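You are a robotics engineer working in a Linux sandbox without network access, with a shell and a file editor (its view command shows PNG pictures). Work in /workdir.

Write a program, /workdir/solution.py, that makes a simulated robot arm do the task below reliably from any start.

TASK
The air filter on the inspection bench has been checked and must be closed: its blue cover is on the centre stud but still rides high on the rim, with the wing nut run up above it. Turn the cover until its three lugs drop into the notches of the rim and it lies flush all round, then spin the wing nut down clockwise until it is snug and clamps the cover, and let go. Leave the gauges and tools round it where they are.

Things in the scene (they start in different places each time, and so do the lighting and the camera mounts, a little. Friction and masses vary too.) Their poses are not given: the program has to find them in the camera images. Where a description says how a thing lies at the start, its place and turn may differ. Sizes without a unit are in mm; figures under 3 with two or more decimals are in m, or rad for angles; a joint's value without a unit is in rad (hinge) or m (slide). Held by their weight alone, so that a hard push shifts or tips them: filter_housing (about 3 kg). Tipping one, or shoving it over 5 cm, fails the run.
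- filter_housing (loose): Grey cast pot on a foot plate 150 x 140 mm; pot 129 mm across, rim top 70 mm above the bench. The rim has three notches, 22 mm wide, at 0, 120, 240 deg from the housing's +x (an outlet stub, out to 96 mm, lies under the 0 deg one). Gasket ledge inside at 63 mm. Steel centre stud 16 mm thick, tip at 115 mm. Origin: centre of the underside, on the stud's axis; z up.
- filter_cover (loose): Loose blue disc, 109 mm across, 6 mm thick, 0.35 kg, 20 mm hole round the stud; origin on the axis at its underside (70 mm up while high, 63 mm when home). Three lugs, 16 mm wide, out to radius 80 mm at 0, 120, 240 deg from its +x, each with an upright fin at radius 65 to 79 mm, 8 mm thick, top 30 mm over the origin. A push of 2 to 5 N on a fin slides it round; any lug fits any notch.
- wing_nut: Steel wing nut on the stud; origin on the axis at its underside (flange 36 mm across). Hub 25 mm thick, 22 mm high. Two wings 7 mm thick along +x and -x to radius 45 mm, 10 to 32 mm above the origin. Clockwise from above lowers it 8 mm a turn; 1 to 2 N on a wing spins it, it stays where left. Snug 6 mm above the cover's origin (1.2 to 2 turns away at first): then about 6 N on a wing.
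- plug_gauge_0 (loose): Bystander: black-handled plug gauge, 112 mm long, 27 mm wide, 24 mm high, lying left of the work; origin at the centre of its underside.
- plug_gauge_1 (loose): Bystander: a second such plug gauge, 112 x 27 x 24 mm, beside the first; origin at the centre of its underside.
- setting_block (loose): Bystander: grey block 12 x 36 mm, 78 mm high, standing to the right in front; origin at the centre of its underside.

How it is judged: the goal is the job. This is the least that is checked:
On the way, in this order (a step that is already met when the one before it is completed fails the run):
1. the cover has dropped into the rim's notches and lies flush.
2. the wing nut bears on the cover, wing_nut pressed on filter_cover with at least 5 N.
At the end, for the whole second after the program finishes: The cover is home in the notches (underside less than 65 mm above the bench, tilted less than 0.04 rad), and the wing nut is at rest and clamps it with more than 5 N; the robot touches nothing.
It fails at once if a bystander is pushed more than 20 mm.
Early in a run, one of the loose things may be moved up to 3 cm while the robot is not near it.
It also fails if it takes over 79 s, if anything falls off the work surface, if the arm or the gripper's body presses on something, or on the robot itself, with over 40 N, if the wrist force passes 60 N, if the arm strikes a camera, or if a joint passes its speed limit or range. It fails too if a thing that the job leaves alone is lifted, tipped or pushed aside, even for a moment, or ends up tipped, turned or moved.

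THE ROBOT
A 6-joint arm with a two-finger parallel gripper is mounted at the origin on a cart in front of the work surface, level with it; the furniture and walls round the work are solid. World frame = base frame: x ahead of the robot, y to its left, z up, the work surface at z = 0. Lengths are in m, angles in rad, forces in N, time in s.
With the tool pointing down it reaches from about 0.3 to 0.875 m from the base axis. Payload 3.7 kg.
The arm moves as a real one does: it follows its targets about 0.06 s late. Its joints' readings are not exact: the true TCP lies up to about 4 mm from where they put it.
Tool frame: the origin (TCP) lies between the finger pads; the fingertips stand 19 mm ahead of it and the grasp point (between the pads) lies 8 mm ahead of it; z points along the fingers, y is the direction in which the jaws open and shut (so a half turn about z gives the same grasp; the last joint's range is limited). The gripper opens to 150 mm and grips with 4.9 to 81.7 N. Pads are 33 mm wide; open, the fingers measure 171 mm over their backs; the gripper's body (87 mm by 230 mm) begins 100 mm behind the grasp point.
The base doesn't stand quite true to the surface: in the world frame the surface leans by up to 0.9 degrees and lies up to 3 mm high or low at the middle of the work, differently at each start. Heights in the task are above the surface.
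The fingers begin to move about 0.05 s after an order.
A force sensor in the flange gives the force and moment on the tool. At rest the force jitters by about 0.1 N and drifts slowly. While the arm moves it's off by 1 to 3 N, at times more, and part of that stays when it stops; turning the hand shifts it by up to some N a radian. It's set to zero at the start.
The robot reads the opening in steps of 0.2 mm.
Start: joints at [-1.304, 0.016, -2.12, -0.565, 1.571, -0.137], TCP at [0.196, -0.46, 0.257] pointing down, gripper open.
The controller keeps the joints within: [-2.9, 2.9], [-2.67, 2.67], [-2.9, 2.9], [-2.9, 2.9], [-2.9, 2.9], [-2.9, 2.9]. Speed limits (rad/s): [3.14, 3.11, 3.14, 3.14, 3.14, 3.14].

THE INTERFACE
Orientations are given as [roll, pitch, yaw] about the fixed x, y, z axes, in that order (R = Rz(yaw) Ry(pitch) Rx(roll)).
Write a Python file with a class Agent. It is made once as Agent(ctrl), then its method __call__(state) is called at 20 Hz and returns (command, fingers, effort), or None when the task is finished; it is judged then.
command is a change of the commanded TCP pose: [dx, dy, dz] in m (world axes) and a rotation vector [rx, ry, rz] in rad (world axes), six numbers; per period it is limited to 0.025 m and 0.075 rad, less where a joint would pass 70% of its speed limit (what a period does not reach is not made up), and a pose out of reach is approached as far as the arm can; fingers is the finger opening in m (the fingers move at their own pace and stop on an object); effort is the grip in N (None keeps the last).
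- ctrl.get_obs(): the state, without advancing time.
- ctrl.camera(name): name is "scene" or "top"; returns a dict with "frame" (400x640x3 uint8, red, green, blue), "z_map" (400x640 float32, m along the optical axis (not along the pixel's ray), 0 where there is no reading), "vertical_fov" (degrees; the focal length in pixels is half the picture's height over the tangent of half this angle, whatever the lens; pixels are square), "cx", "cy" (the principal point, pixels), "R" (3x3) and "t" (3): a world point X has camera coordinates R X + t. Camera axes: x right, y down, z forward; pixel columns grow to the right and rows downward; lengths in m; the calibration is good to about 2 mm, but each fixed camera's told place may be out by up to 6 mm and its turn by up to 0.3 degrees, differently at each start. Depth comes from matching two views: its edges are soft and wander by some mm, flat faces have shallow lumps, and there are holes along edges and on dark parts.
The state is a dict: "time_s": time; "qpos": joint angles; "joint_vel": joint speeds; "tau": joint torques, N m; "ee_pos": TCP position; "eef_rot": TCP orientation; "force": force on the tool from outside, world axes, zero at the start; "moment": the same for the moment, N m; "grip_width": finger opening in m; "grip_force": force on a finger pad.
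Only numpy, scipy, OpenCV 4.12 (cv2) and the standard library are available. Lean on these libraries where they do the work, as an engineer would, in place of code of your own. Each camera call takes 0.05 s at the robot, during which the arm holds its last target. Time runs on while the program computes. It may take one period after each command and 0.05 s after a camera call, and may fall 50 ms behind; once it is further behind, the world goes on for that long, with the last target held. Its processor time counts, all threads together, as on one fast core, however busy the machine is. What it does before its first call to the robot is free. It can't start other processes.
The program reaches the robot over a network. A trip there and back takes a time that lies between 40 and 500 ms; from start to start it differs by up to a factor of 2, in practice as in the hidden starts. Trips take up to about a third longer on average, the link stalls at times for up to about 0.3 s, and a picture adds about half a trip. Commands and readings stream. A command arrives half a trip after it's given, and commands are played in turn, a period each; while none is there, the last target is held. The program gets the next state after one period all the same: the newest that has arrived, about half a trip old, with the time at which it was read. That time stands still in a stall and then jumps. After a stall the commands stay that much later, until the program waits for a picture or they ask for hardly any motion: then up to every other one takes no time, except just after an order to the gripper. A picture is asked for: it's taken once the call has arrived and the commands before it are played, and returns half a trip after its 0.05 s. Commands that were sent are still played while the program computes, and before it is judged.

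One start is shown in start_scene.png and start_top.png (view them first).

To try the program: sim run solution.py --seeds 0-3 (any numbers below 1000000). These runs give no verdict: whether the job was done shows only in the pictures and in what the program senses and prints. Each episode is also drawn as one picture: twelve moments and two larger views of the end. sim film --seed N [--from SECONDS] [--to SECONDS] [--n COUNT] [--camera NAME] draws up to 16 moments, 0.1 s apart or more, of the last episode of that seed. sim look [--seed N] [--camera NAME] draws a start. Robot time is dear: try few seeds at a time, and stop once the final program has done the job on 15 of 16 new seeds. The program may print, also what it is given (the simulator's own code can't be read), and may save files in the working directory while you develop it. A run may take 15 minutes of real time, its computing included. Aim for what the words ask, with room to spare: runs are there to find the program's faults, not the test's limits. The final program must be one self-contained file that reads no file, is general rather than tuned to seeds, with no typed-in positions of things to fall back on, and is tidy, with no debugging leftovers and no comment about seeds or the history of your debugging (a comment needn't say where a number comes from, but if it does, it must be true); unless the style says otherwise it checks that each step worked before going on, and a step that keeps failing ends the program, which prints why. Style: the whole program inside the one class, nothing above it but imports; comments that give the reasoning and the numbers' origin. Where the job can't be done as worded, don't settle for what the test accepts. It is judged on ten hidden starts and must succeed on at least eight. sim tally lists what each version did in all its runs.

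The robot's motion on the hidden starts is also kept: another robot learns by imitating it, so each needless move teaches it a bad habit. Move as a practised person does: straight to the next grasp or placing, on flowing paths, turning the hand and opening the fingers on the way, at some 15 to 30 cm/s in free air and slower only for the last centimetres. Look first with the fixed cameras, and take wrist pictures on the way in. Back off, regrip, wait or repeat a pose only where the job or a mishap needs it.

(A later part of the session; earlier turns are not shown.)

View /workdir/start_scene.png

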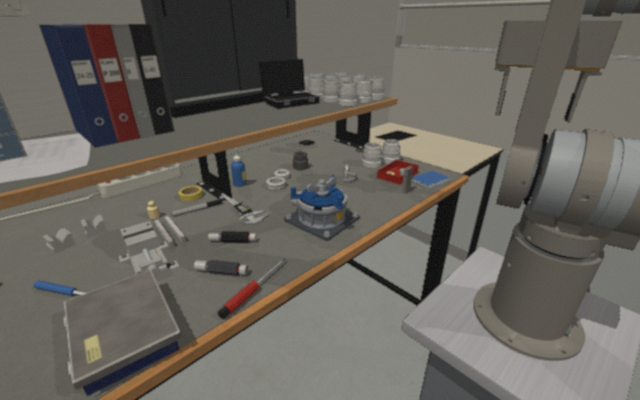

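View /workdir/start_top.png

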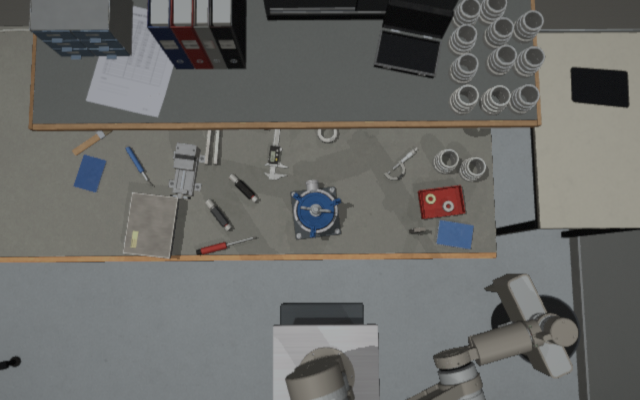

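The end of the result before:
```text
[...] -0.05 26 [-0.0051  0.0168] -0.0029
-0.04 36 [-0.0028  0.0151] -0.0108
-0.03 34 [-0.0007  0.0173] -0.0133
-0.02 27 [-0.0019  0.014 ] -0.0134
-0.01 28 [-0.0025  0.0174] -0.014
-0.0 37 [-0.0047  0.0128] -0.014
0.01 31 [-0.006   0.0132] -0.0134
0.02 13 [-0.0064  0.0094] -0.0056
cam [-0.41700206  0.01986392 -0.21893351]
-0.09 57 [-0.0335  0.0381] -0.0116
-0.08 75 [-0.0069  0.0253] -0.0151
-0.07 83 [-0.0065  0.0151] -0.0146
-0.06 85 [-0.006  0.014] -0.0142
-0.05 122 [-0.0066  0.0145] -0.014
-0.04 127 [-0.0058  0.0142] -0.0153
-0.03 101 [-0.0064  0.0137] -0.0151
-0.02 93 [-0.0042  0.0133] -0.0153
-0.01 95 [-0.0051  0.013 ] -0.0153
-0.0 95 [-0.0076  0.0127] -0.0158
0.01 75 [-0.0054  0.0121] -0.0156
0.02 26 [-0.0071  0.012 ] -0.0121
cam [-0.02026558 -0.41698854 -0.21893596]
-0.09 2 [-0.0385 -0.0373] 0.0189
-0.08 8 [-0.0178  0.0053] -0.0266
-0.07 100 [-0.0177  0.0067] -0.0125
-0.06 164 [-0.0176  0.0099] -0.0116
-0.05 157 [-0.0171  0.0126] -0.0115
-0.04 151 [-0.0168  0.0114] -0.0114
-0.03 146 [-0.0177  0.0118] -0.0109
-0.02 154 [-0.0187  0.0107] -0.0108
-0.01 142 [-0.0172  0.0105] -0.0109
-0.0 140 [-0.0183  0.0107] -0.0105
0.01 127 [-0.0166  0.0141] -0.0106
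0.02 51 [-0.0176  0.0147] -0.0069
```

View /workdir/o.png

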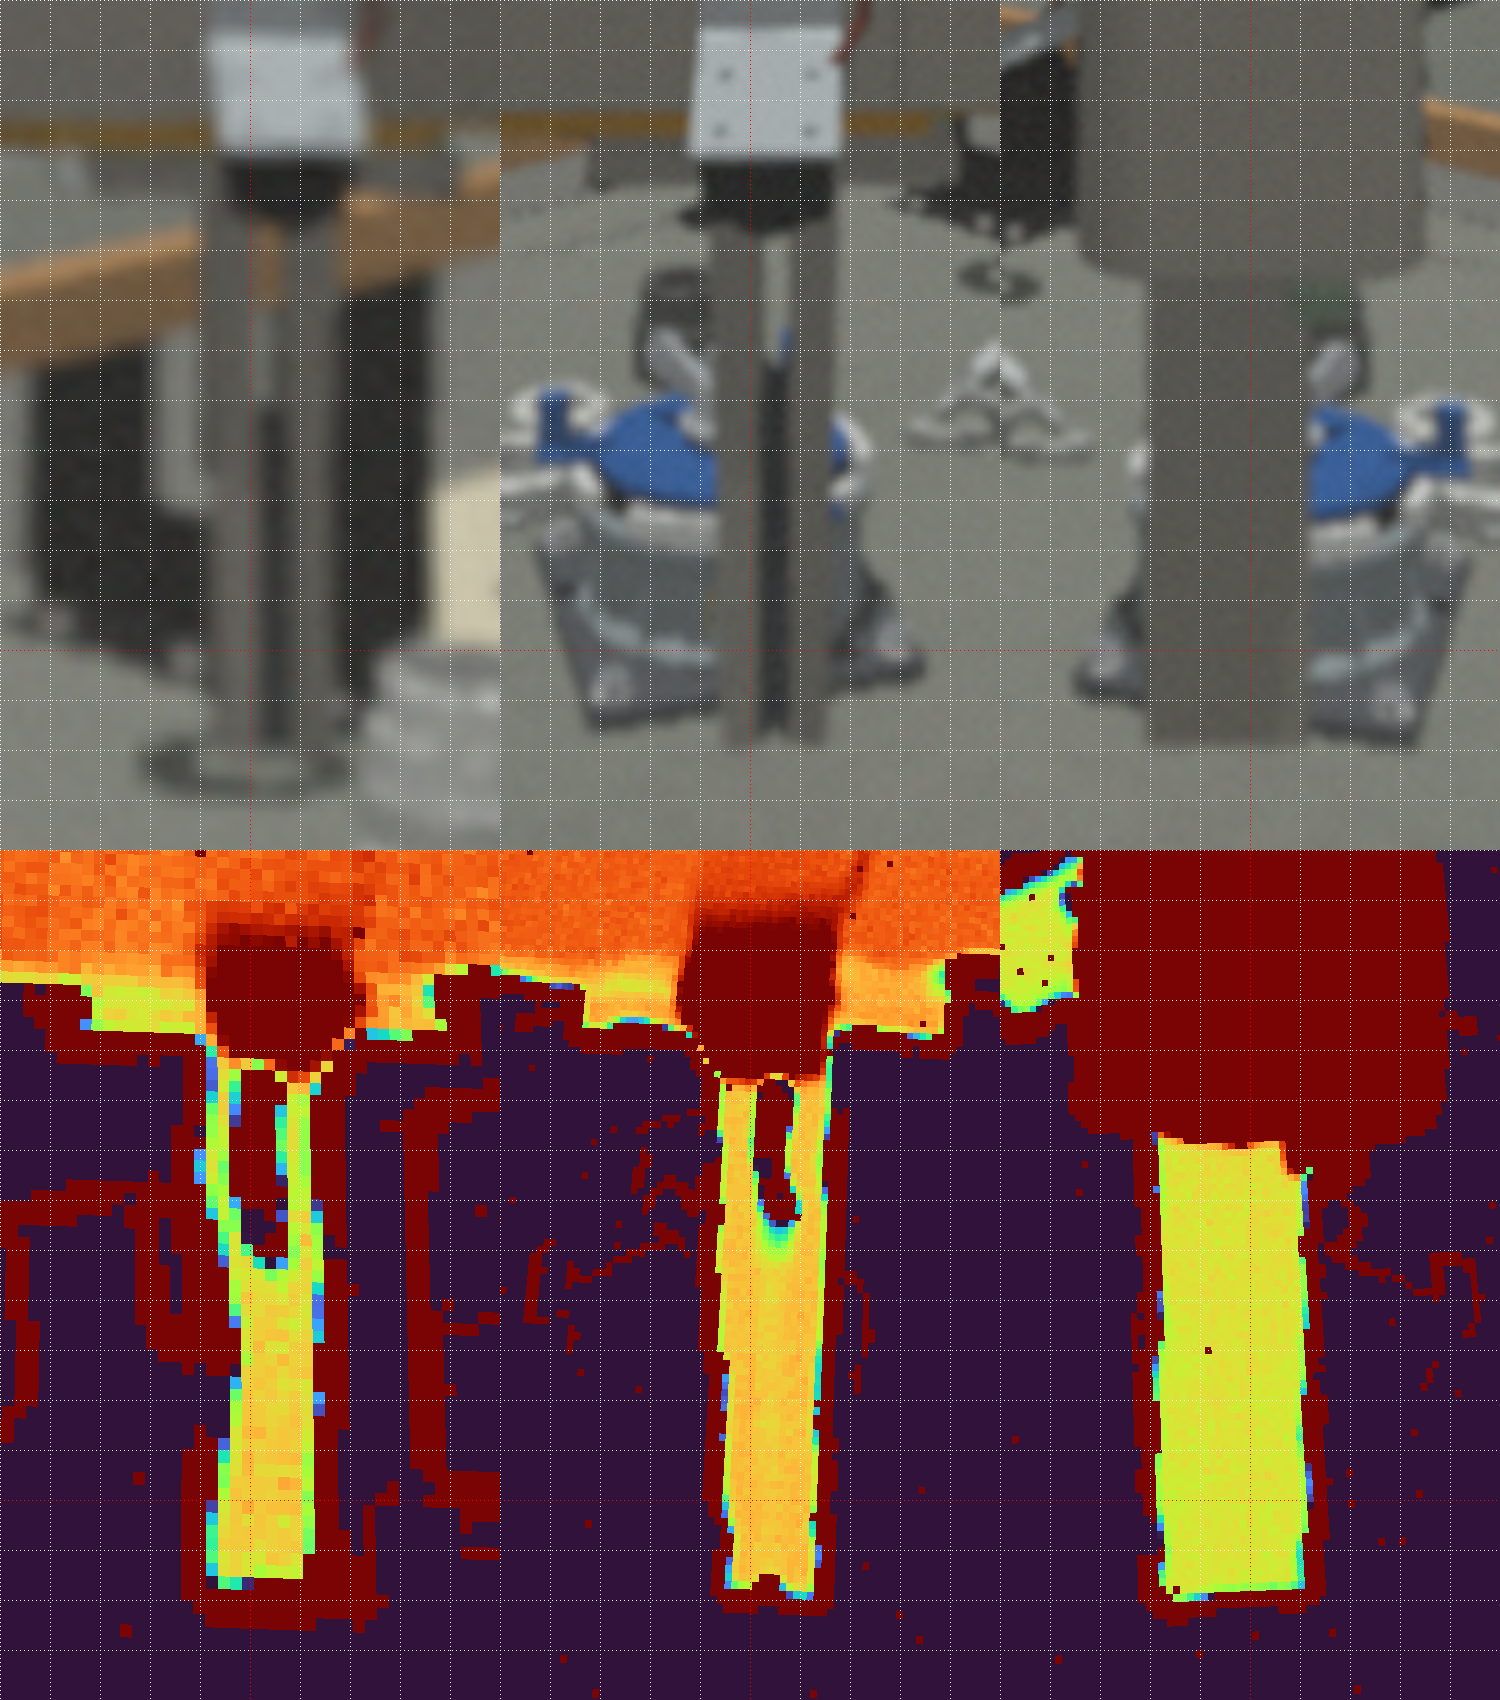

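```bash
cd /workdir; cat > per.py <<'E'
import numpy as np, cv2
from scipy import ndimage, optimize
class P:
    DISC_R=.0545; DISC_T=.006
    def prep(self,pic):
        f=pic['frame'].shape[0]/2/np.tan(np.radians(pic['vertical_fov'])/2)
        z=pic['z_map']; v,u=np.indices(z.shape,dtype=np.float32)
        rays=np.stack([(u-pic['cx'])/f,(v-pic['cy'])/f,np.ones_like(z)],-1).reshape(-1,3)@pic['R']
        rays=rays.reshape(z.shape+(3,))
        eye=-pic['R'].T@pic['t']; rgb=pic['frame'].astype(np.float32)
        blue=(rgb[...,2]-rgb[...,0])/(rgb[...,2]+rgb[...,0]+10)
        return dict(pic,f=f,eye=eye,rays=rays,xyz=eye+rays*z[...,None],valid=z>0,blue=blue,chroma=rgb[...,2]-rgb[...,0],grey=rgb.mean(-1))
    def sample(self,view,layer,X):
        c=X@view['R'].T+view['t']
        return ndimage.map_coordinates(layer,[c[...,1]/c[...,2]*view['f']+view['cy'],c[...,0]/c[...,2]*view['f']+view['cx']],order=1,mode='nearest')
    def polar(self,c,a,r,dz=0.):
        a,r,dz=np.broadcast_arrays(a,r,dz)
        return c+np.stack([r*np.cos(a),r*np.sin(a),dz],-1)
    def disc_points(self,view,c):
        p=view['xyz'][ndimage.binary_erosion(view['blue']>.2)&view['valid']]
        r=np.hypot(*(p-c)[:,:2].T)
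        return p[(r<.048)&(abs(p[:,2]-c[2])<.015)]
    def find_cover(self,view,side=.006):
        z=view['xyz'][...,2]
        m=(view['blue']>.2)&view['valid']&(z>.05)&(z<.095)
        lab,n=ndimage.label(ndimage.binary_closing(m,iterations=2))
        best=None
        for k in 1+np.argsort(-np.bincount(lab[m],minlength=n+1)[1:])[:1]:
            c=np.median(view['xyz'][m&(lab==k)],0)
        a=np.radians(np.arange(0,360,3.)); r=np.arange(.030,.080,.0005)
        for it in range(3):
            c[2]=np.median(self.disc_points(view,c)[:,2])
            to=view['eye']-c
            dz=np.where(np.cos(a-np.arctan2(to[1],to[0]))>0,-side,0)
            b=self.sample(view,view['chroma'],self.polar(c,a[:,None],r,dz[:,None]))
            g=ndimage.gaussian_filter1d(b,2,axis=1,order=1)
            edge=self.polar(c,a,r[g.argmin(1)])[:,:2]
            res=lambda q:np.hypot(*(edge-q).T)-self.DISC_R
            c[:2]=optimize.least_squares(res,c[:2],loss='cauchy',f_scale=.0015).x
        e=res(c[:2])
        return c,(abs(e)<.002).mean(),np.median(e)
    def peak(self,a,s):
        s=ndimage.gaussian_filter1d(s,2,mode='wrap'); return a[s.argmax()]
    def lugs(self,view,c):
        a=np.radians(np.arange(0,360,.5))
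        X=self.polar(c,a[:,None,None],np.array([.067,.072,.077])[:,None],np.array([0,.007,.014,.02]))
        s=self.sample(view,view['blue'],X).mean((1,2)).reshape(3,-1).mean(0)
        s=ndimage.gaussian_filter1d(s,5,mode='wrap')
        return a[s.argmax()],s.max()
    def wings(self,view,c):
        a=np.radians(np.arange(0,360,.5))
        X=self.polar(c,a[:,None],np.arange(.022,.042,.002),.030)
        s=-self.sample(view,view['blue'],X).mean(1).reshape(2,-1).mean(0)
        s=ndimage.gaussian_filter1d(s,8,mode='wrap')
        return a[s.argmax()],s.max()-np.median(s)
    def stub(self,view,c):
        a=np.radians(np.arange(0,360,.5))
        X=self.polar(c,a[:,None],np.arange(.080,.094,.002),-.026)
        h=np.where(view['valid'],view['xyz'][...,2],0)-(c[2]-.076)
        s=np.clip(self.sample(view,h,X)-.015,0,.03)*(self.sample(view,view['blue'],X)<.1)
        s=ndimage.gaussian_filter1d(s.mean(1),12,mode='wrap')
        return a[s.argmax()],s.max()
    def nut_h(self,view,c):
        to=view['eye']-c; a=np.arctan2(to[1],to[0])+np.radians(np.arange(-50,51,5.))
        dz=np.arange(-.008,.016,.0002)
        b=self.sample(view,view['chroma'],self.polar(c,a[:,None],.018,dz))
        g=ndimage.gaussian_filter1d(b,5,axis=1,order=1)
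        h=dz[g.argmin(1)]
        return np.median(h),np.percentile(h,75)-np.percentile(h,25)
if __name__=='__main__':
    import pickle,time
    p=P(); rows=[]
    for k in range(4):
        d=pickle.load(open(f'data/cap{k}.pkl','rb'))
        for n in('top','scene'):
            for pic in d[n]:
                t=time.time(); v=p.prep(pic); c,q,e=p.find_cover(v); l=p.lugs(v,c)
                print(k,n,(c*1e3).round(1),round(q,2),round(e*1e3,2),'lug',np.degrees(l[0]).round(1),round(l[1],2),end=' ')
                if n=='top':
                    w=p.wings(v,c); s=p.stub(v,c); print('wing',np.degrees(w[0]),w[1].round(2),'stub',np.degrees(s[0]),s[1].round(3),time.time()-t)
                else:
                    Q=p.disc_points(v,c); co=np.linalg.lstsq(np.c_[Q[:,:2]-c[:2],np.ones(len(Q))],Q[:,2],rcond=None)[0]
                    print('nut',np.round(p.nut_h(v,c),4),len(Q),co.round(4))
            if n=='top':
                g=np.arange(-.11,.11,.0005); X,Y=np.meshgrid(g,g); a=s[0]
                for dz in(-.066,-.006):
                    W=c+np.stack([X*np.cos(a)-Y*np.sin(a),X*np.sin(a)+Y*np.cos(a),0*X+dz],-1)
                    im=np.stack([p.sample(v,v['frame'][...,i].astype('f4'),W) for i in(2,1,0)],-1).astype('u1')[::-1].copy(); im[220,::3]=255; im[::3,220]=255
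                    rows.append(im)
    cv2.imwrite('o.png',np.vstack([np.hstack(rows[0::2]),np.hstack(rows[1::2])]))
E
python per.py
```

View /workdir/o.png

```text
0 top [497.6   6.8  74.2] 0.9 -0.01 lug 35.5 0.4 wing 167.0 0.34 stub 3.5 0.025 0.07432198524475098
0 top [497.6   6.8  74. ] 0.89 -0.01 lug 35.5 0.4 wing 167.0 0.34 stub 2.5 0.027 0.06877827644348145
0 top [497.7   6.8  73.7] 0.9 -0.01 lug 35.5 0.4 wing 167.0 0.34 stub 2.5 0.026 0.05696249008178711
0 scene [505.    8.7  72.3] 0.52 -0.53 lug 35.5 0.35 nut [0.0012 0.0006] 271 [ 0.0499 -0.0033  0.073 ]
0 scene [504.6   9.1  72.5] 0.56 -0.38 lug 35.5 0.36 nut [0.0012 0.0004] 270 [ 0.0127 -0.0281  0.0732]
0 scene [505.3   8.3  72.1] 0.58 -0.47 lug 35.5 0.36 nut [0.0012 0.0006] 272 [ 0.0329 -0.0358  0.0731]
1 top [532.6  98.3  69.8] 0.88 0.01 lug 78.0 0.38 wing 57.5 0.35 stub 23.5 0.027 0.05267024040222168
1 top [532.5  98.3  70.9] 0.89 -0.0 lug 78.0 0.38 wing 57.5 0.35 stub 25.0 0.028 0.04827594757080078
1 top [532.4  98.2  71.1] 0.88 -0.0 lug 78.0 0.38 wing 57.5 0.35 stub 24.5 0.027 0.04086017608642578
1 scene [544.3  86.8  69.8] 0.48 -0.55 lug 77.5 0.24 nut [0.0002 0.0014] 305 [ 0.0306 -0.0149  0.0704]
1 scene [544.7  86.3  69.6] 0.47 -0.34 lug 77.5 0.24 nut [0.0002 0.0012] 293 [ 0.003  -0.0084  0.0698]
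1 scene [545.   86.4  69.4] 0.5 -0.51 lug 77.5 0.24 nut [0.0004 0.0018] 302 [ 0.0356 -0.0154  0.0701]
2 top [516.5   7.4  74.2] 0.88 0.0 lug 118.5 0.4 wing 82.0 0.38 stub 337.5 0.029 0.03696155548095703
2 top [516.5   7.4  74.8] 0.88 0.0 lug 118.5 0.4 wing 82.0 0.38 stub 339.0 0.029 0.038137197494506836
2 top [516.7   7.4  72.8] 0.87 0.01 lug 118.5 0.4 wing 82.0 0.38 stub 338.0 0.029 0.03582310676574707
2 scene [513.4   6.2  67.9] 0.42 -0.14 lug 118.5 0.37 nut [0.0014 0.0016] 230 [0.0014 0.0538 0.0678]
2 scene [513.4   6.4  67.7] 0.46 -0.41 lug 118.5 0.37 nut [0.0012 0.0012] 253 [0.0056 0.0105 0.0681]
2 scene [513.2   6.8  67.9] 0.44 -0.52 lug 118.0 0.37 nut [0.0012 0.0016] 239 [-0.0027  0.0223  0.068 ]
3 top [593.1 -10.8  73. ] 0.88 0.01 lug 51.5 0.39 wing 6.000000000000001 0.35 stub 329.0 0.027 0.03844738006591797
3 top [593.2 -10.9  72.3] 0.91 0.01 lug 51.5 0.39 wing 6.000000000000001 0.35 stub 330.0 0.028 0.03813886642456055
3 top [593.  -10.8  73.3] 0.89 0.0 lug 51.5 0.39 wing 6.000000000000001 0.35 stub 331.5 0.028 0.03741264343261719
3 scene [593.1 -22.   73.8] 0.36 -0.88 lug 51.0 0.24 nut [-0.      0.0006] 189 [0.0226 0.0071 0.0739]
3 scene [589.5 -19.3  73.7] 0.42 -1.13 lug 51.0 0.24 nut [0.002  0.0008] 215 [ 0.0631 -0.004   0.0744]
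3 scene [594.  -22.7  73.8] 0.35 -0.65 lug 51.0 0.24 nut [-0.0004  0.0012] 185 [0.0415 0.008  0.0741]
```

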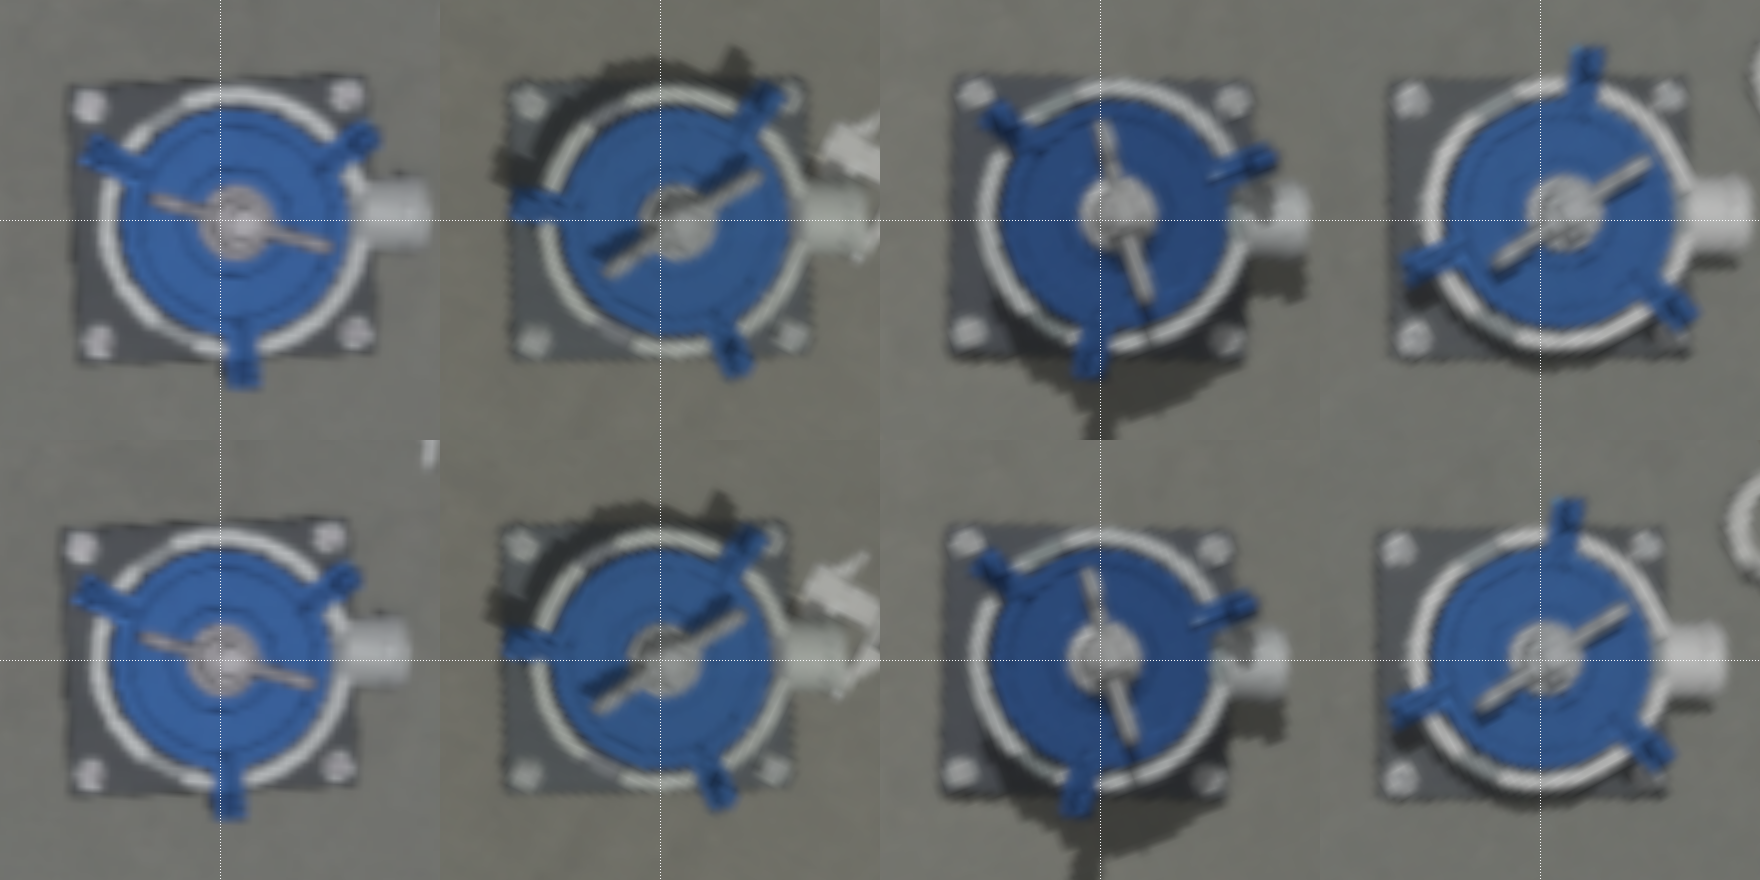

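```bash
cd /workdir; cat > v4.py <<'E'
from per import *
import pickle
p=P(); rows=[]
for k in range(4):
    d=pickle.load(open(f'data/cap{k}.pkl','rb'))
    v=p.prep(d['scene'][0]); c,q,e=p.find_cover(v)
    def pr(X):
        C=X@v['R'].T+v['t']; return C[...,:2]/C[...,2:]*v['f']+[v['cx'],v['cy']]
    u0,v0=pr(c).astype(int)-[35,25]; S=9
    row=[]
    for L in (v['frame'][...,::-1],np.clip(v['blue']*500,0,255),np.clip(v['chroma']*2.4,0,255)):
        im=cv2.resize(L[v0:v0+52,u0:u0+70].astype('u1'),None,fx=S,fy=S,interpolation=cv2.INTER_CUBIC)
        if im.ndim==2: im=cv2.cvtColor(im,cv2.COLOR_GRAY2BGR)
        a=np.radians(np.arange(0,360,4))
        for r,dz,col in((.0545,0,(0,0,255)),(.0545,-.006,(0,255,255)),(.018,.006,(0,255,0)),(.0645,-.006,(255,0,255))):
            for x in (pr(p.polar(c,a,r,dz))-[u0,v0]+.5)*S: cv2.circle(im,tuple(x.astype(int)),1,col,-1)
        row.append(im)
    rows.append(np.hstack(row))
    for pic in d['scene']:
        v=p.prep(pic); W=v['xyz'][v['valid']]; h=W[:,2]-c[2]; r=np.hypot(*(W-c)[:,:2].T); to=v['eye']-c
        an=np.arctan2(*(W-c)[:,1::-1].T)-np.arctan2(to[1],to[0])
        Q=W[(h<-.02)&(h>-.055)&(abs(r-.063)<.012)&(np.cos(an)>.5)]
        s=optimize.least_squares(lambda q:np.hypot(*(Q[:,:2]-q).T)-.0645,c[:2],loss='cauchy',f_scale=.002)
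        print(k,len(Q),(s.x-c[:2])*1e3,s.fun.std())
cv2.imwrite('o.png',np.vstack(rows))
E
python v4.py
```

View /workdir/o.png

```text
0 416 [3.7346024  0.07693067] 0.002670460427925441
0 419 [ 2.91702842 -0.19174466] 0.0024843839405154174
0 415 [ 3.12793205 -0.0838443 ] 0.0024771998169458164
1 463 [2.32923293 0.87159393] 0.002590376405694553
1 464 [1.40615176 0.86201755] 0.0026714495841888863
1 451 [ 0.39930409 -0.33516505] 0.00263068796662244
2 413 [ 0.86780248 -2.21703002] 0.0029989242641737437
2 419 [ 2.5581291  -1.69365517] 0.0025489424532611315
2 415 [ 0.87720888 -1.98906956] 0.0028825821582635107
3 396 [-0.99060666  2.39746449] 0.002431186526753392
3 404 [-1.3054763   1.33771477] 0.0023937074369967315
3 396 [-1.0332769   2.37518723] 0.002744641054181713
```

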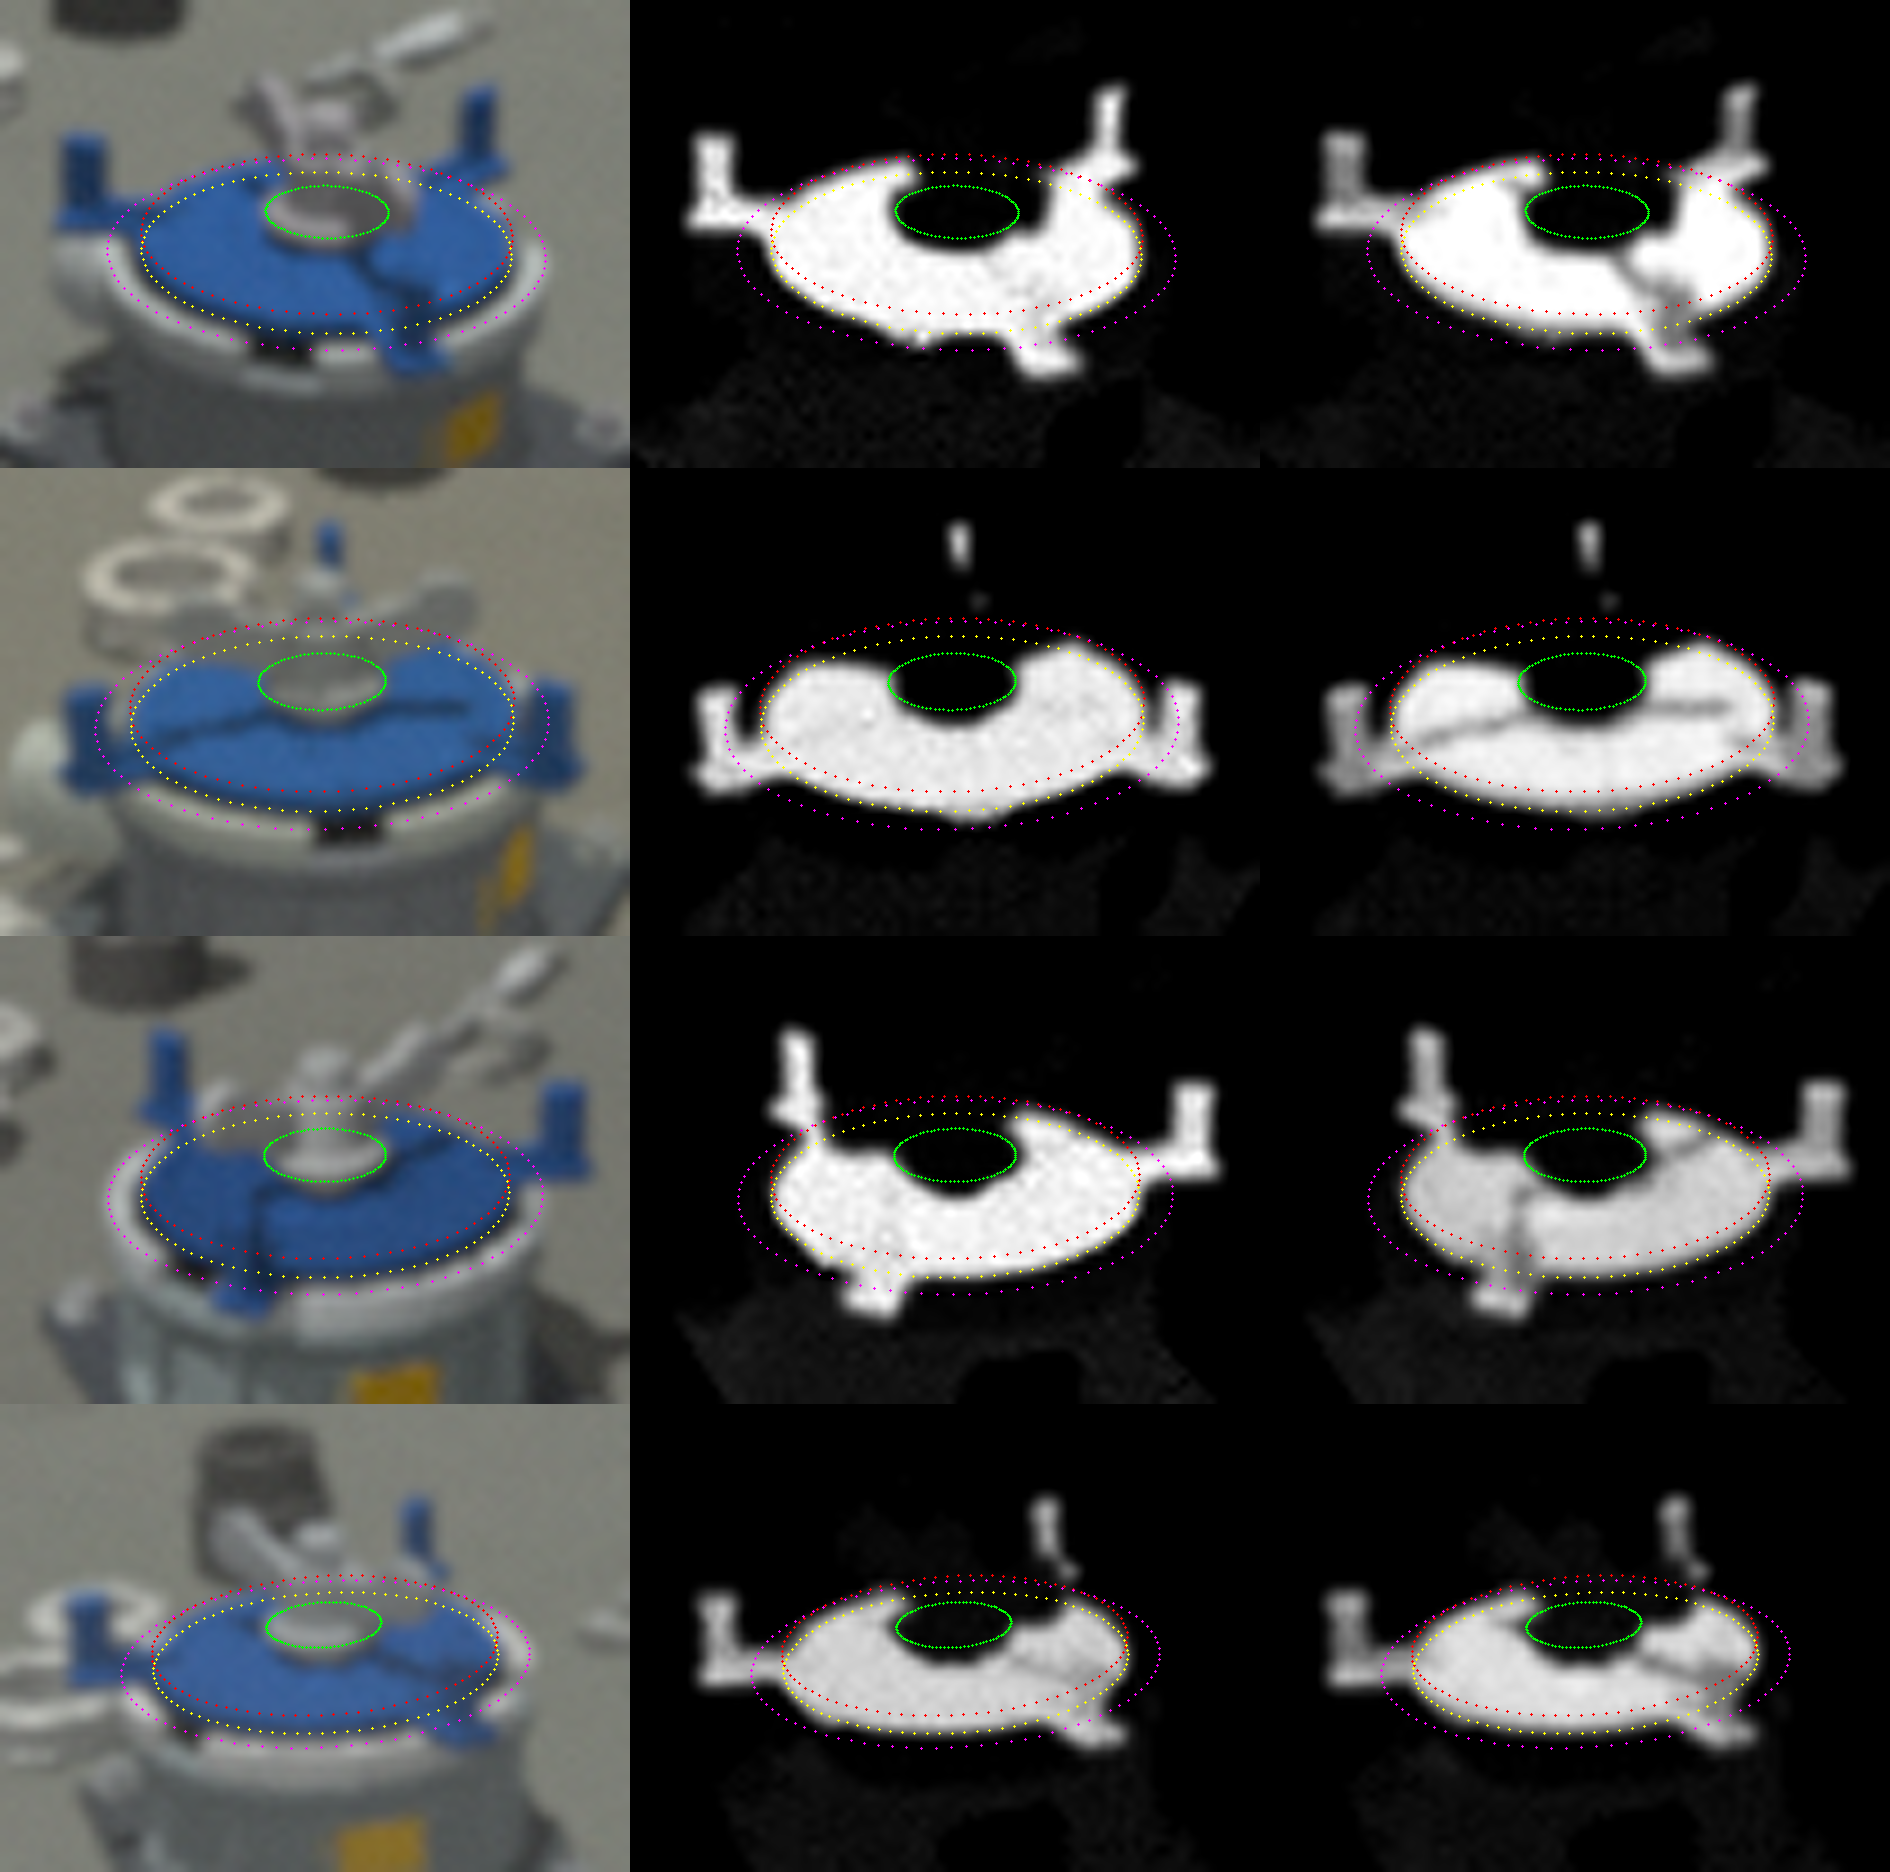

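```bash
cd /workdir; cat > per2.py <<'E'
from per import *
from scipy.spatial.transform import Rotation
import itertools
class Q(P):
    def project(self,view,X):
        c=X@view['R'].T+view['t']
        return c[...,:2]/c[...,2:]*view['f']+[view['cx'],view['cy']]
    def box(self,x,y,z): return np.array(list(itertools.product(x,y,z)))
    def window(self,view,pts,pad):
        uv=self.project(view,pts)
        u0,v0=np.maximum(uv.min(0).astype(int)-pad,0); u1,v1=np.minimum(uv.max(0).astype(int)+pad,view['z_map'].shape[::-1])
        return np.s_[v0:v1,u0:u1]
    def draw(self,view,win,parts):
        S=6; h,w=win[0].stop-win[0].start,win[1].stop-win[1].start
        im=np.zeros((h*S,w*S),np.uint8)
        for part in parts:
            uv=(self.project(view,part)-[win[1].start,win[0].start]+.5)*S-.5
            cv2.fillConvexPoly(im,cv2.convexHull(np.round(uv*16).astype(np.int32)),255,cv2.LINE_8,4)
        return cv2.resize(im,(w,h),interpolation=cv2.INTER_AREA).astype(np.float32)/255
    def match(self,view,win,seen,trust,model,steps):
        steps=np.asarray(steps); q=np.zeros(len(steps))
        for blur in (2.,.8):
            def misfit(q): return cv2.GaussianBlur((self.draw(view,win,model(q*steps))-seen)*trust,(0,0),blur).ravel()
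            def slope(q): return np.stack([(misfit(q+d)-misfit(q-d))/2 for d in np.eye(len(q))],1)
            fit=optimize.least_squares(misfit,q,slope,method='lm',max_nfev=5,x_scale=1.)
            q=fit.x
        return q*steps,np.abs(fit.fun).sum()/(seen*trust).sum()
    def cover_parts(self,c,yaw,tilt=(0,0),side=.006):
        a=np.linspace(0,2*np.pi,36,endpoint=False)
        parts=[self.polar(0,a[:,None],.0545,np.array([0,-side])).reshape(-1,3)]
        for k in range(3):
            turn=Rotation.from_euler('z',yaw+k*2*np.pi/3)
            parts+=[turn.apply(self.box((.05,.08),(-.008,.008),(-.006,0))),turn.apply(self.box((.065,.079),(-.004,.004),(0,.024)))]
        R=Rotation.from_rotvec([*tilt,0]).as_matrix()
        return [c+p@R.T for p in parts]
    def fit_cover(self,view,side=.006,tilt=False):
        z=view['xyz'][...,2]
        m=(view['blue']>.2)&view['valid']&(z>.05)&(z<.095)
        lab,n=ndimage.label(ndimage.binary_closing(m,iterations=2))
        pts=view['xyz'][m&(lab==np.bincount(lab[m]).argmax())]
        c=np.median(pts,0); 
        c[:2]=cv2.minEnclosingCircle(pts[abs(pts[:,2]-c[2])<.004,:2].astype('f4'))[0]
        for it in range(2):
            c[2]=np.median(self.disc_points(view,c)[:,2])
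            yaw=self.lugs(view,c)[0] if it==0 else yaw
            win=self.window(view,np.vstack(self.cover_parts(c,yaw)),6)
            b=view['blue'][win]; seen=np.clip(b/np.median(b[b>.2]),0,1)
            a=np.linspace(0,2*np.pi,24)
            nut=[self.polar(c,a[:,None],np.array([.026,.05,.05]),np.array([-.003,.017,.04])).reshape(-1,3)]
            trust=1-self.draw(view,win,nut)
            q,e=self.match(view,win,seen,trust,lambda q:self.cover_parts(c+[q[0],q[1],0],yaw+q[2],q[3:] if tilt else (0,0),side),[.001,.001,.015]+[.015,.015]*tilt)
            c[:2]+=q[:2]; yaw+=q[2]
        self.dbg=(seen,trust,self.draw(view,win,self.cover_parts(c,yaw,side=side)))
        return c,yaw,e,q[3:]
    def nut_h(self,view,c):
        to=view['eye']-c; a=np.arctan2(to[1],to[0])+np.radians(np.arange(-50,51,5.))
        dz=np.arange(-.008,.020,.0002)
        b=self.sample(view,view['blue'],self.polar(c,a[:,None],.018,dz))
        g=ndimage.gaussian_filter1d(b,5,axis=1,order=1)
        h=dz[g.argmin(1)]
        return np.median(h),np.percentile(h,75)-np.percentile(h,25)
if __name__=='__main__':
    import pickle,time
    p=Q(); rows=[]
    for k in range(4):
        d=pickle.load(open(f'data/cap{k}.pkl','rb'))
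        for n in('top','scene'):
            for pic in d[n]:
                t=time.time(); v=p.prep(pic); c,y,e,_=p.fit_cover(v); t=time.time()-t
                c2,_,_,tl=p.fit_cover(v,tilt=True)
                print(k,n,(c*1e3).round(1),np.degrees(y).round(1),round(e,3),round(t,3),((c2-c)*1e3).round(1),tl.round(3),np.round(p.nut_h(v,c),4))
            s,tr,m=p.dbg; rows.append(cv2.resize((np.dstack([tr*.4,s,m])*255).astype('u1'),(450,400),interpolation=cv2.INTER_NEAREST))
    cv2.imwrite('o.png',np.vstack([np.hstack(rows[0::2]),np.hstack(rows[1::2])]))
E
OMP_NUM_THREADS=1 python per2.py
```

View /workdir/o.png

```text
0 top [497.2   7.1  74.2] 35.8 0.257 0.073 [-0.2  0.   0. ] [-0.025 -0.111] [0.0126 0.0132]
0 top [497.3   7.1  74. ] 35.8 0.256 0.072 [-0.3  0.  -0. ] [-0.008 -0.107] [0.011 0.013]
0 top [497.4   7.   73.7] 35.7 0.255 0.065 [-0.2  0.1 -0. ] [-0.029 -0.107] [0.011  0.0114]
0 scene [504.6  10.2  72.3] 35.6 0.192 0.059 [0.1 0.1 0. ] [ 0.007 -0.009] [0.0022 0.0006]
0 scene [504.5  10.4  72.5] 36.0 0.193 0.063 [-0.2  0.3 -0. ] [ 0.012 -0.008] [0.002  0.0006]
0 scene [505.1   9.8  72.1] 35.7 0.192 0.059 [-0.5  0.8  0. ] [ 0.017 -0.008] [0.002  0.0004]
1 top [532.4  98.4  69.8] 78.0 0.212 0.061 [-0.2 -0.1 -0. ] [ 0.016 -0.098] [0.0074 0.0146]
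1 top [532.3  98.3  70.9] 78.0 0.213 0.062 [-0.2 -0.1  0. ] [ 0.048 -0.101] [0.0074 0.0148]
1 top [532.3  98.3  71.1] 78.0 0.213 0.056 [-0.2 -0.1  0. ] [ 0.026 -0.103] [0.0072 0.0148]
1 scene [544.   86.9  69.8] 78.4 0.21 0.058 [ 6.4 -5.3  0.3] [-0.081 -0.094] [0.0022 0.0022]
1 scene [544.2  86.6  69.6] 78.3 0.208 0.059 [ 5.3 -4.3 -0. ] [-0.062 -0.069] [0.0022 0.002 ]
1 scene [544.5  86.3  69.3] 78.4 0.208 0.063 [ 4.4 -3.6  0. ] [-0.052 -0.058] [0.002 0.002]
2 top [516.4   7.6  74.2] 118.6 0.243 0.059 [-0.2  0.1 -0. ] [-0.026 -0.109] [0.008  0.0156]
2 top [516.3   7.6  74.8] 118.6 0.243 0.065 [-0.1 -0.1 -0. ] [ 0.03  -0.059] [0.008  0.0156]
2 top [516.5   7.6  72.8] 118.5 0.247 0.061 [-0.2  0.  -0. ] [-0.008 -0.106] [0.0082 0.0156]
2 scene [512.3   6.6  68. ] 117.1 0.197 0.064 [-1.3  1.2  0.1] [0.019 0.025] [0.0032 0.0026]
2 scene [512.8   6.2  67.7] -3.1 0.199 0.067 [-1.5  1.4  0.1] [0.019 0.029] [0.003 0.002]
2 scene [512.4   6.6  67.9] -3.0 0.199 0.066 [-1.6  1.4  0. ] [0.019 0.029] [0.003  0.0018]
3 top [592.9 -10.8  73. ] 51.7 0.203 0.062 [-0.4  0.  -0. ] [-0.041 -0.156] [0.001 0.009]
3 top [592.9 -10.8  72.3] 51.7 0.204 0.069 [-0.3  0.1  0. ] [-0.044 -0.151] [0.0018 0.0124]
3 top [592.9 -10.8  73.3] 51.7 0.203 0.055 [-0.5  0.1  0. ] [-0.045 -0.136] [0.0008 0.0092]
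3 scene [593.4 -21.1  73.8] 51.6 0.199 0.064 [-4.9  4.   0.2] [0.052 0.047] [0.0004 0.001 ]
3 scene [593.2 -21.   73.9] 51.3 0.2 0.062 [-5.5  4.3  0.2] [0.06  0.056] [0.0004 0.0012]
3 scene [593.4 -21.1  73.8] 51.6 0.201 0.067 [-3.7  2.4 -0. ] [0.029 0.045] [0.0004 0.0012]
```

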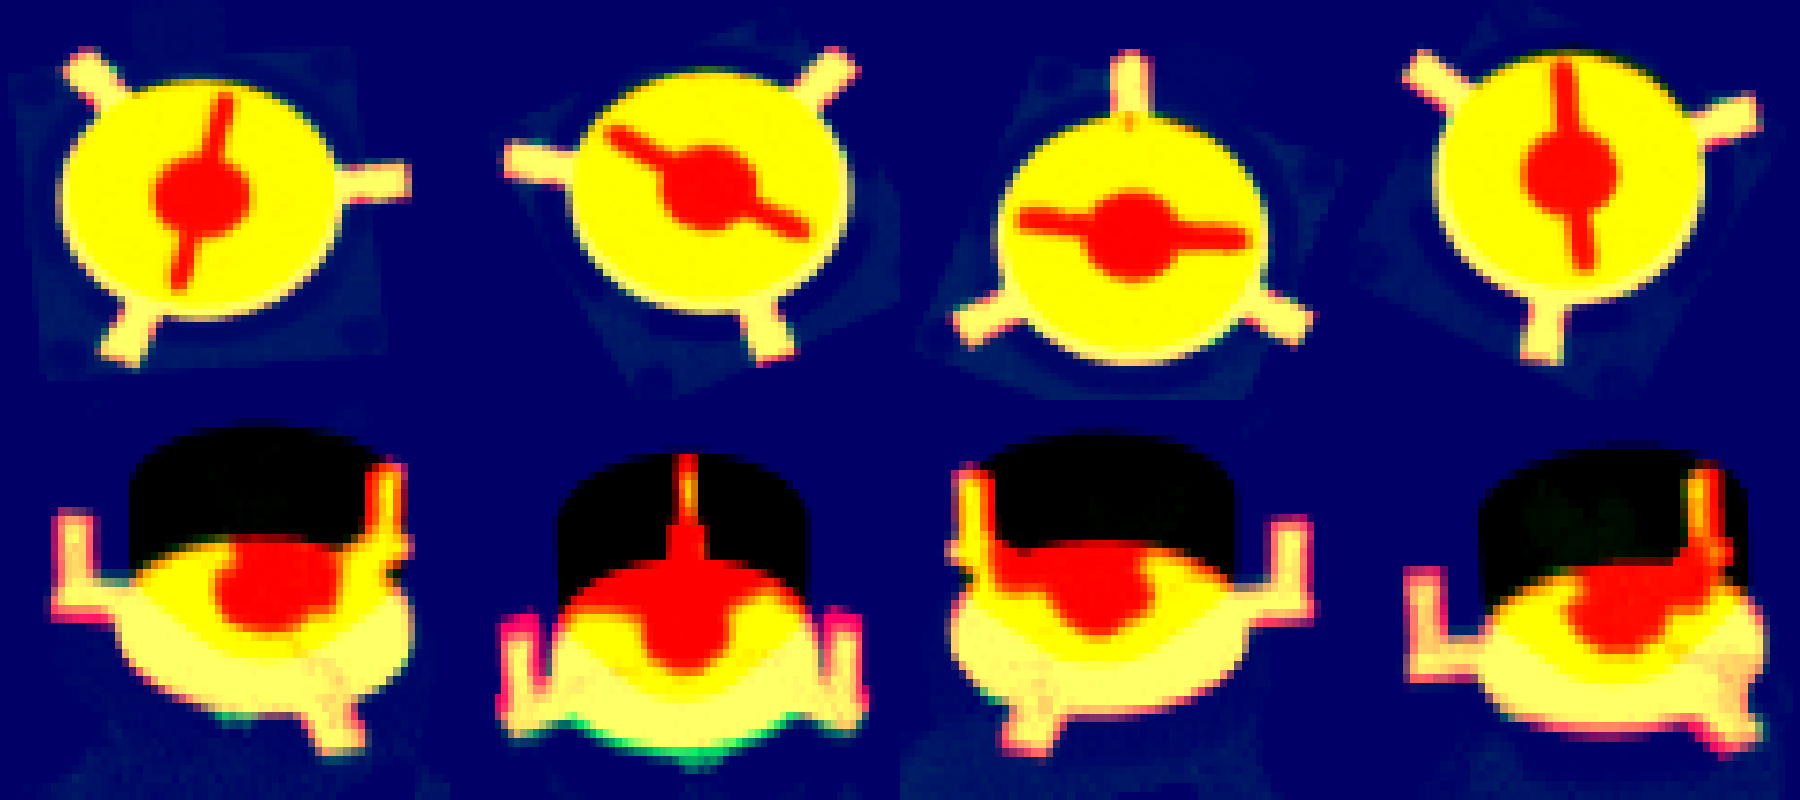

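```bash
cd /workdir; cat per.py | sed '/^if __name__/,$d' > probe.py; sed '1d;/^if __name__/,$d' per2.py >> probe.py; cat >> probe.py <<'E'
import pickle
class Agent(Q):
    def __init__(s, ctrl):
        s.c=ctrl; s.g=s.run(); s.log=[]; s.D={}; s.tag=''
    def __call__(s, st):
        s.st=st; r=next(s.g,None); s.log.append(dict(st,target=s.p.copy(),tag=s.tag))
        if r is None: s.D['log']=s.log; pickle.dump(s.D,open('data/probe_%d.pkl'%(s.D['c'][0]*1e4),'wb'))
        return r
    def mv(s,p,T,yaw=0):
        p=np.array(p); p0=s.p.copy(); y0=s.y; n=int(T*20)
        for i in range(1,n+1):
            u=i/n; u=u*u*(3-2*u); q=p0+(p-p0)*u; y=y0+(yaw-y0)*u
            c=np.r_[q-s.p,0,0,y-s.y]; s.p=q; s.y=y
            yield c,0.,20
    def wait(s,n):
        for i in range(n): yield np.zeros(6),0.,20
    def touch(s,d,name):
        yield from s.wait(5); f0=s.st['force'].copy(); s.tag=name
        for i in range(70):
            if -(s.st['force']-f0)@d>3.5: break
            s.p=s.p+d*.0004; yield np.r_[d*.0004,0,0,0],0.,20
        yield from s.wait(4); print(name,s.p,s.st['ee_pos'],s.st['force']-f0); s.tag=''
    def run(s):
        s.p=s.st['ee_pos'].copy(); s.y=s.st['eef_rot'][2]
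        s.D['top0']=s.c.camera('top'); s.D['scene0']=s.c.camera('scene')
        v=s.prep(s.D['top0']); c,lug,_,_=s.fit_cover(v); stub=s.stub(v,c)[0]; s.D['c']=c.copy()
        yield from s.mv(s.polar(c,4.2,.072,.055+.019),2.4); yield from s.wait(1)
        s.D['scene1']=s.c.camera('scene'); s.D['st1']=s.c.get_obs(); s.D['top1']=s.c.camera('top'); s.D['p1']=s.p.copy()
        c0=s.fit_cover(s.prep(s.D['scene0']))[0]; c1=s.fit_cover(s.prep(s.D['scene1']))[0]; print(c,c0,c1)
        c=(c+c0)/2+c1-c0; c[2]=.074
        off=lambda a,b,m:abs((a-b+m/2)%m-m/2)
        for opts in ((np.pi,0),(-np.pi/2,np.pi/2)):
            a=max(opts,key=lambda a:min(off(a,lug,2*np.pi/3),off(a,stub,2*np.pi))-.3*(a==0))
            print('side',a,off(a,lug,2*np.pi/3))
            h=.0165 if opts[1]==0 else .0105
            yield from s.mv(s.polar(c,a,.0645+h+.014,.07),.8)
            yield from s.mv(s.polar(c,a,.0645+h+.014,-.022+.019),.7)
            yield from s.touch(-s.polar(np.zeros(3),a,1.),'xy%.2f'%a)
            yield from s.mv(s.p+s.polar(np.zeros(3),a,.005),.2)
            yield from s.mv(s.p+[0,0,.08],.6)
        w=s.wings(v,s.D['c'])[0]+np.pi/2
        yield from s.mv(s.polar(c,w,.04,.075),.7); yield from s.wait(1)
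        s.D['scene2']=s.c.camera('scene'); s.D['st2']=s.c.get_obs(); s.D['top2']=s.c.camera('top'); s.D['p2']=s.p.copy()
        yield from s.mv(s.polar(c,w,.04,.019+.012),.7)
        yield from s.touch(np.array([0,0,-1.]),'z')
E
sim run probe.py --seeds 0-4; ls data
```

```text
seed 0: stopped at 4.53 s: the arm or the gripper's body pressed on something with over 40 N (gripper body/arm wrist3 on shelf_c0) (4.53 s, 0.08 s of it while the program computed)
  peaks (forces smoothed over 0.04 s; joint_speed as a share of its limit): {'wrist_N': 66.18, 'joint_speed': 0.24}
  printed:
    [ 0.5928835  -0.01079185  0.07302222] [ 0.59336654 -0.02106192  0.07383829] [ 0.59194468 -0.01972126  0.07443736]
    side 0 0.9015513385390334
seed 1: ran (16.71 s)
  peaks (forces smoothed over 0.04 s; joint_speed as a share of its limit): {'wrist_N': 13.85, 'joint_speed': 0.29}
  printed:
    [0.53243951 0.09838127 0.06980132] [0.54396611 0.08690489 0.0697773 ] [0.54471795 0.08631151 0.06885552]
    side 3.141592653589793 0.31461785192939185
    xy3.14 [0.45795465 0.09204971 0.071     ] [0.45721127 0.09159082 0.0713841 ] [-9.45778623  0.06289838  8.50032523]
    side -1.5707963267948966 0.8382166275276912
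    xy-1.57 [0.53895465 0.01504971 0.071     ] [0.53928314 0.0132746  0.0718866 ] [-0.45523721 -7.46713506  0.67327961]
    z [0.50521899 0.11354169 0.0946    ] [0.50643879 0.1131417  0.09633859] [-2.70657159 -0.48788781  9.94271098]
seed 2: ran (16.95 s, 0.17 s of it while the program computed)
  peaks (forces smoothed over 0.04 s; joint_speed as a share of its limit): {'wrist_N': 19.94, 'joint_speed': 0.34}
  printed:
    [0.51639036 0.00759459 0.07419723] [0.51234386 0.00658612 0.06798209] [0.51305231 0.00611859 0.06739607]
    side 3.141592653589793 1.0222267923472772
    xy3.14 [0.43207556 0.00662282 0.071     ] [0.43096142 0.00647728 0.07099989] [-13.5757205    0.17844898  14.63180193]
    side -1.5707963267948966 0.5485695344476189
    xy-1.57 [ 0.51507556 -0.06917718  0.071     ] [ 0.51502158 -0.0712901   0.07141048] [ 1.17270278 -8.17428402 -2.43937321]
    z [0.47546484 0.01218975 0.0942    ] [0.4766936  0.01182589 0.09572415] [-3.82695077  1.61484761 12.89692854]
seed 3: ran (17.18 s, 0.05 s of it while the program computed)
  peaks (forces smoothed over 0.04 s; joint_speed as a share of its limit): {'wrist_N': 18.21, 'joint_speed': 0.36}
  printed:
    [0.49720446 0.00711957 0.07421508] [0.50457555 0.01024069 0.07230774] [0.50399286 0.01111658 0.07254944]
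    side 3.141592653589793 0.4232154358125355
    xy3.14 [0.41890731 0.00955602 0.071     ] [0.417913   0.00939604 0.07086597] [-9.81411785 -0.21581497 10.16572269]
    side 1.5707963267948966 0.9468142114108342
    xy1.57 [0.50030731 0.08535602 0.071     ] [0.50031969 0.08651924 0.07127951] [ 0.87908942  7.33176497 -1.26106582]
    z [ 0.49130927 -0.02941878  0.0914    ] [ 0.49309702 -0.02992336  0.09410049] [-3.01058591  0.7688119  14.54545504]
seed 4: ran (17.77 s, 0.08 s of it while the program computed)
  peaks (forces smoothed over 0.04 s; joint_speed as a share of its limit): {'wrist_N': 17.03, 'joint_speed': 0.36}
  printed:
    [0.49388499 0.00971409 0.07189491] [0.50217787 0.00583645 0.08070963] [0.5013995  0.0070373  0.08086951]
    side 3.141592653589793 0.906453405510762
    xy3.14 [0.42145306 0.00897612 0.071     ] [0.42045024 0.00850601 0.07145132] [-10.87811536  -0.15218813   9.7446189 ]
    side 1.5707963267948966 0.6643429212841345
    xy1.57 [0.49725306 0.08037612 0.071     ] [0.49735585 0.08159795 0.07180043] [ 1.34547486  8.61818669 -0.28405831]
    z [0.45798798 0.00134376 0.0978    ] [0.45940209 0.00078219 0.09979202] [-4.37650765 -0.16919148 13.75811834]
seed 0 drawn, picture: /workdir/pics/film_10_0.png
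seed 1 drawn, picture: /workdir/pics/film_10_1.png
seed 2 drawn, picture: /workdir/pics/film_10_2.png
seed 3 drawn, picture: /workdir/pics/film_10_3.png
seed 4 drawn, picture: /workdir/pics/film_10_4.png
5 run
cap0.pkl
cap1.pkl
cap2.pkl
cap3.pkl
fing.pkl
probe_4938.pkl
probe_4972.pkl
probe_5163.pkl
probe_5324.pkl
```

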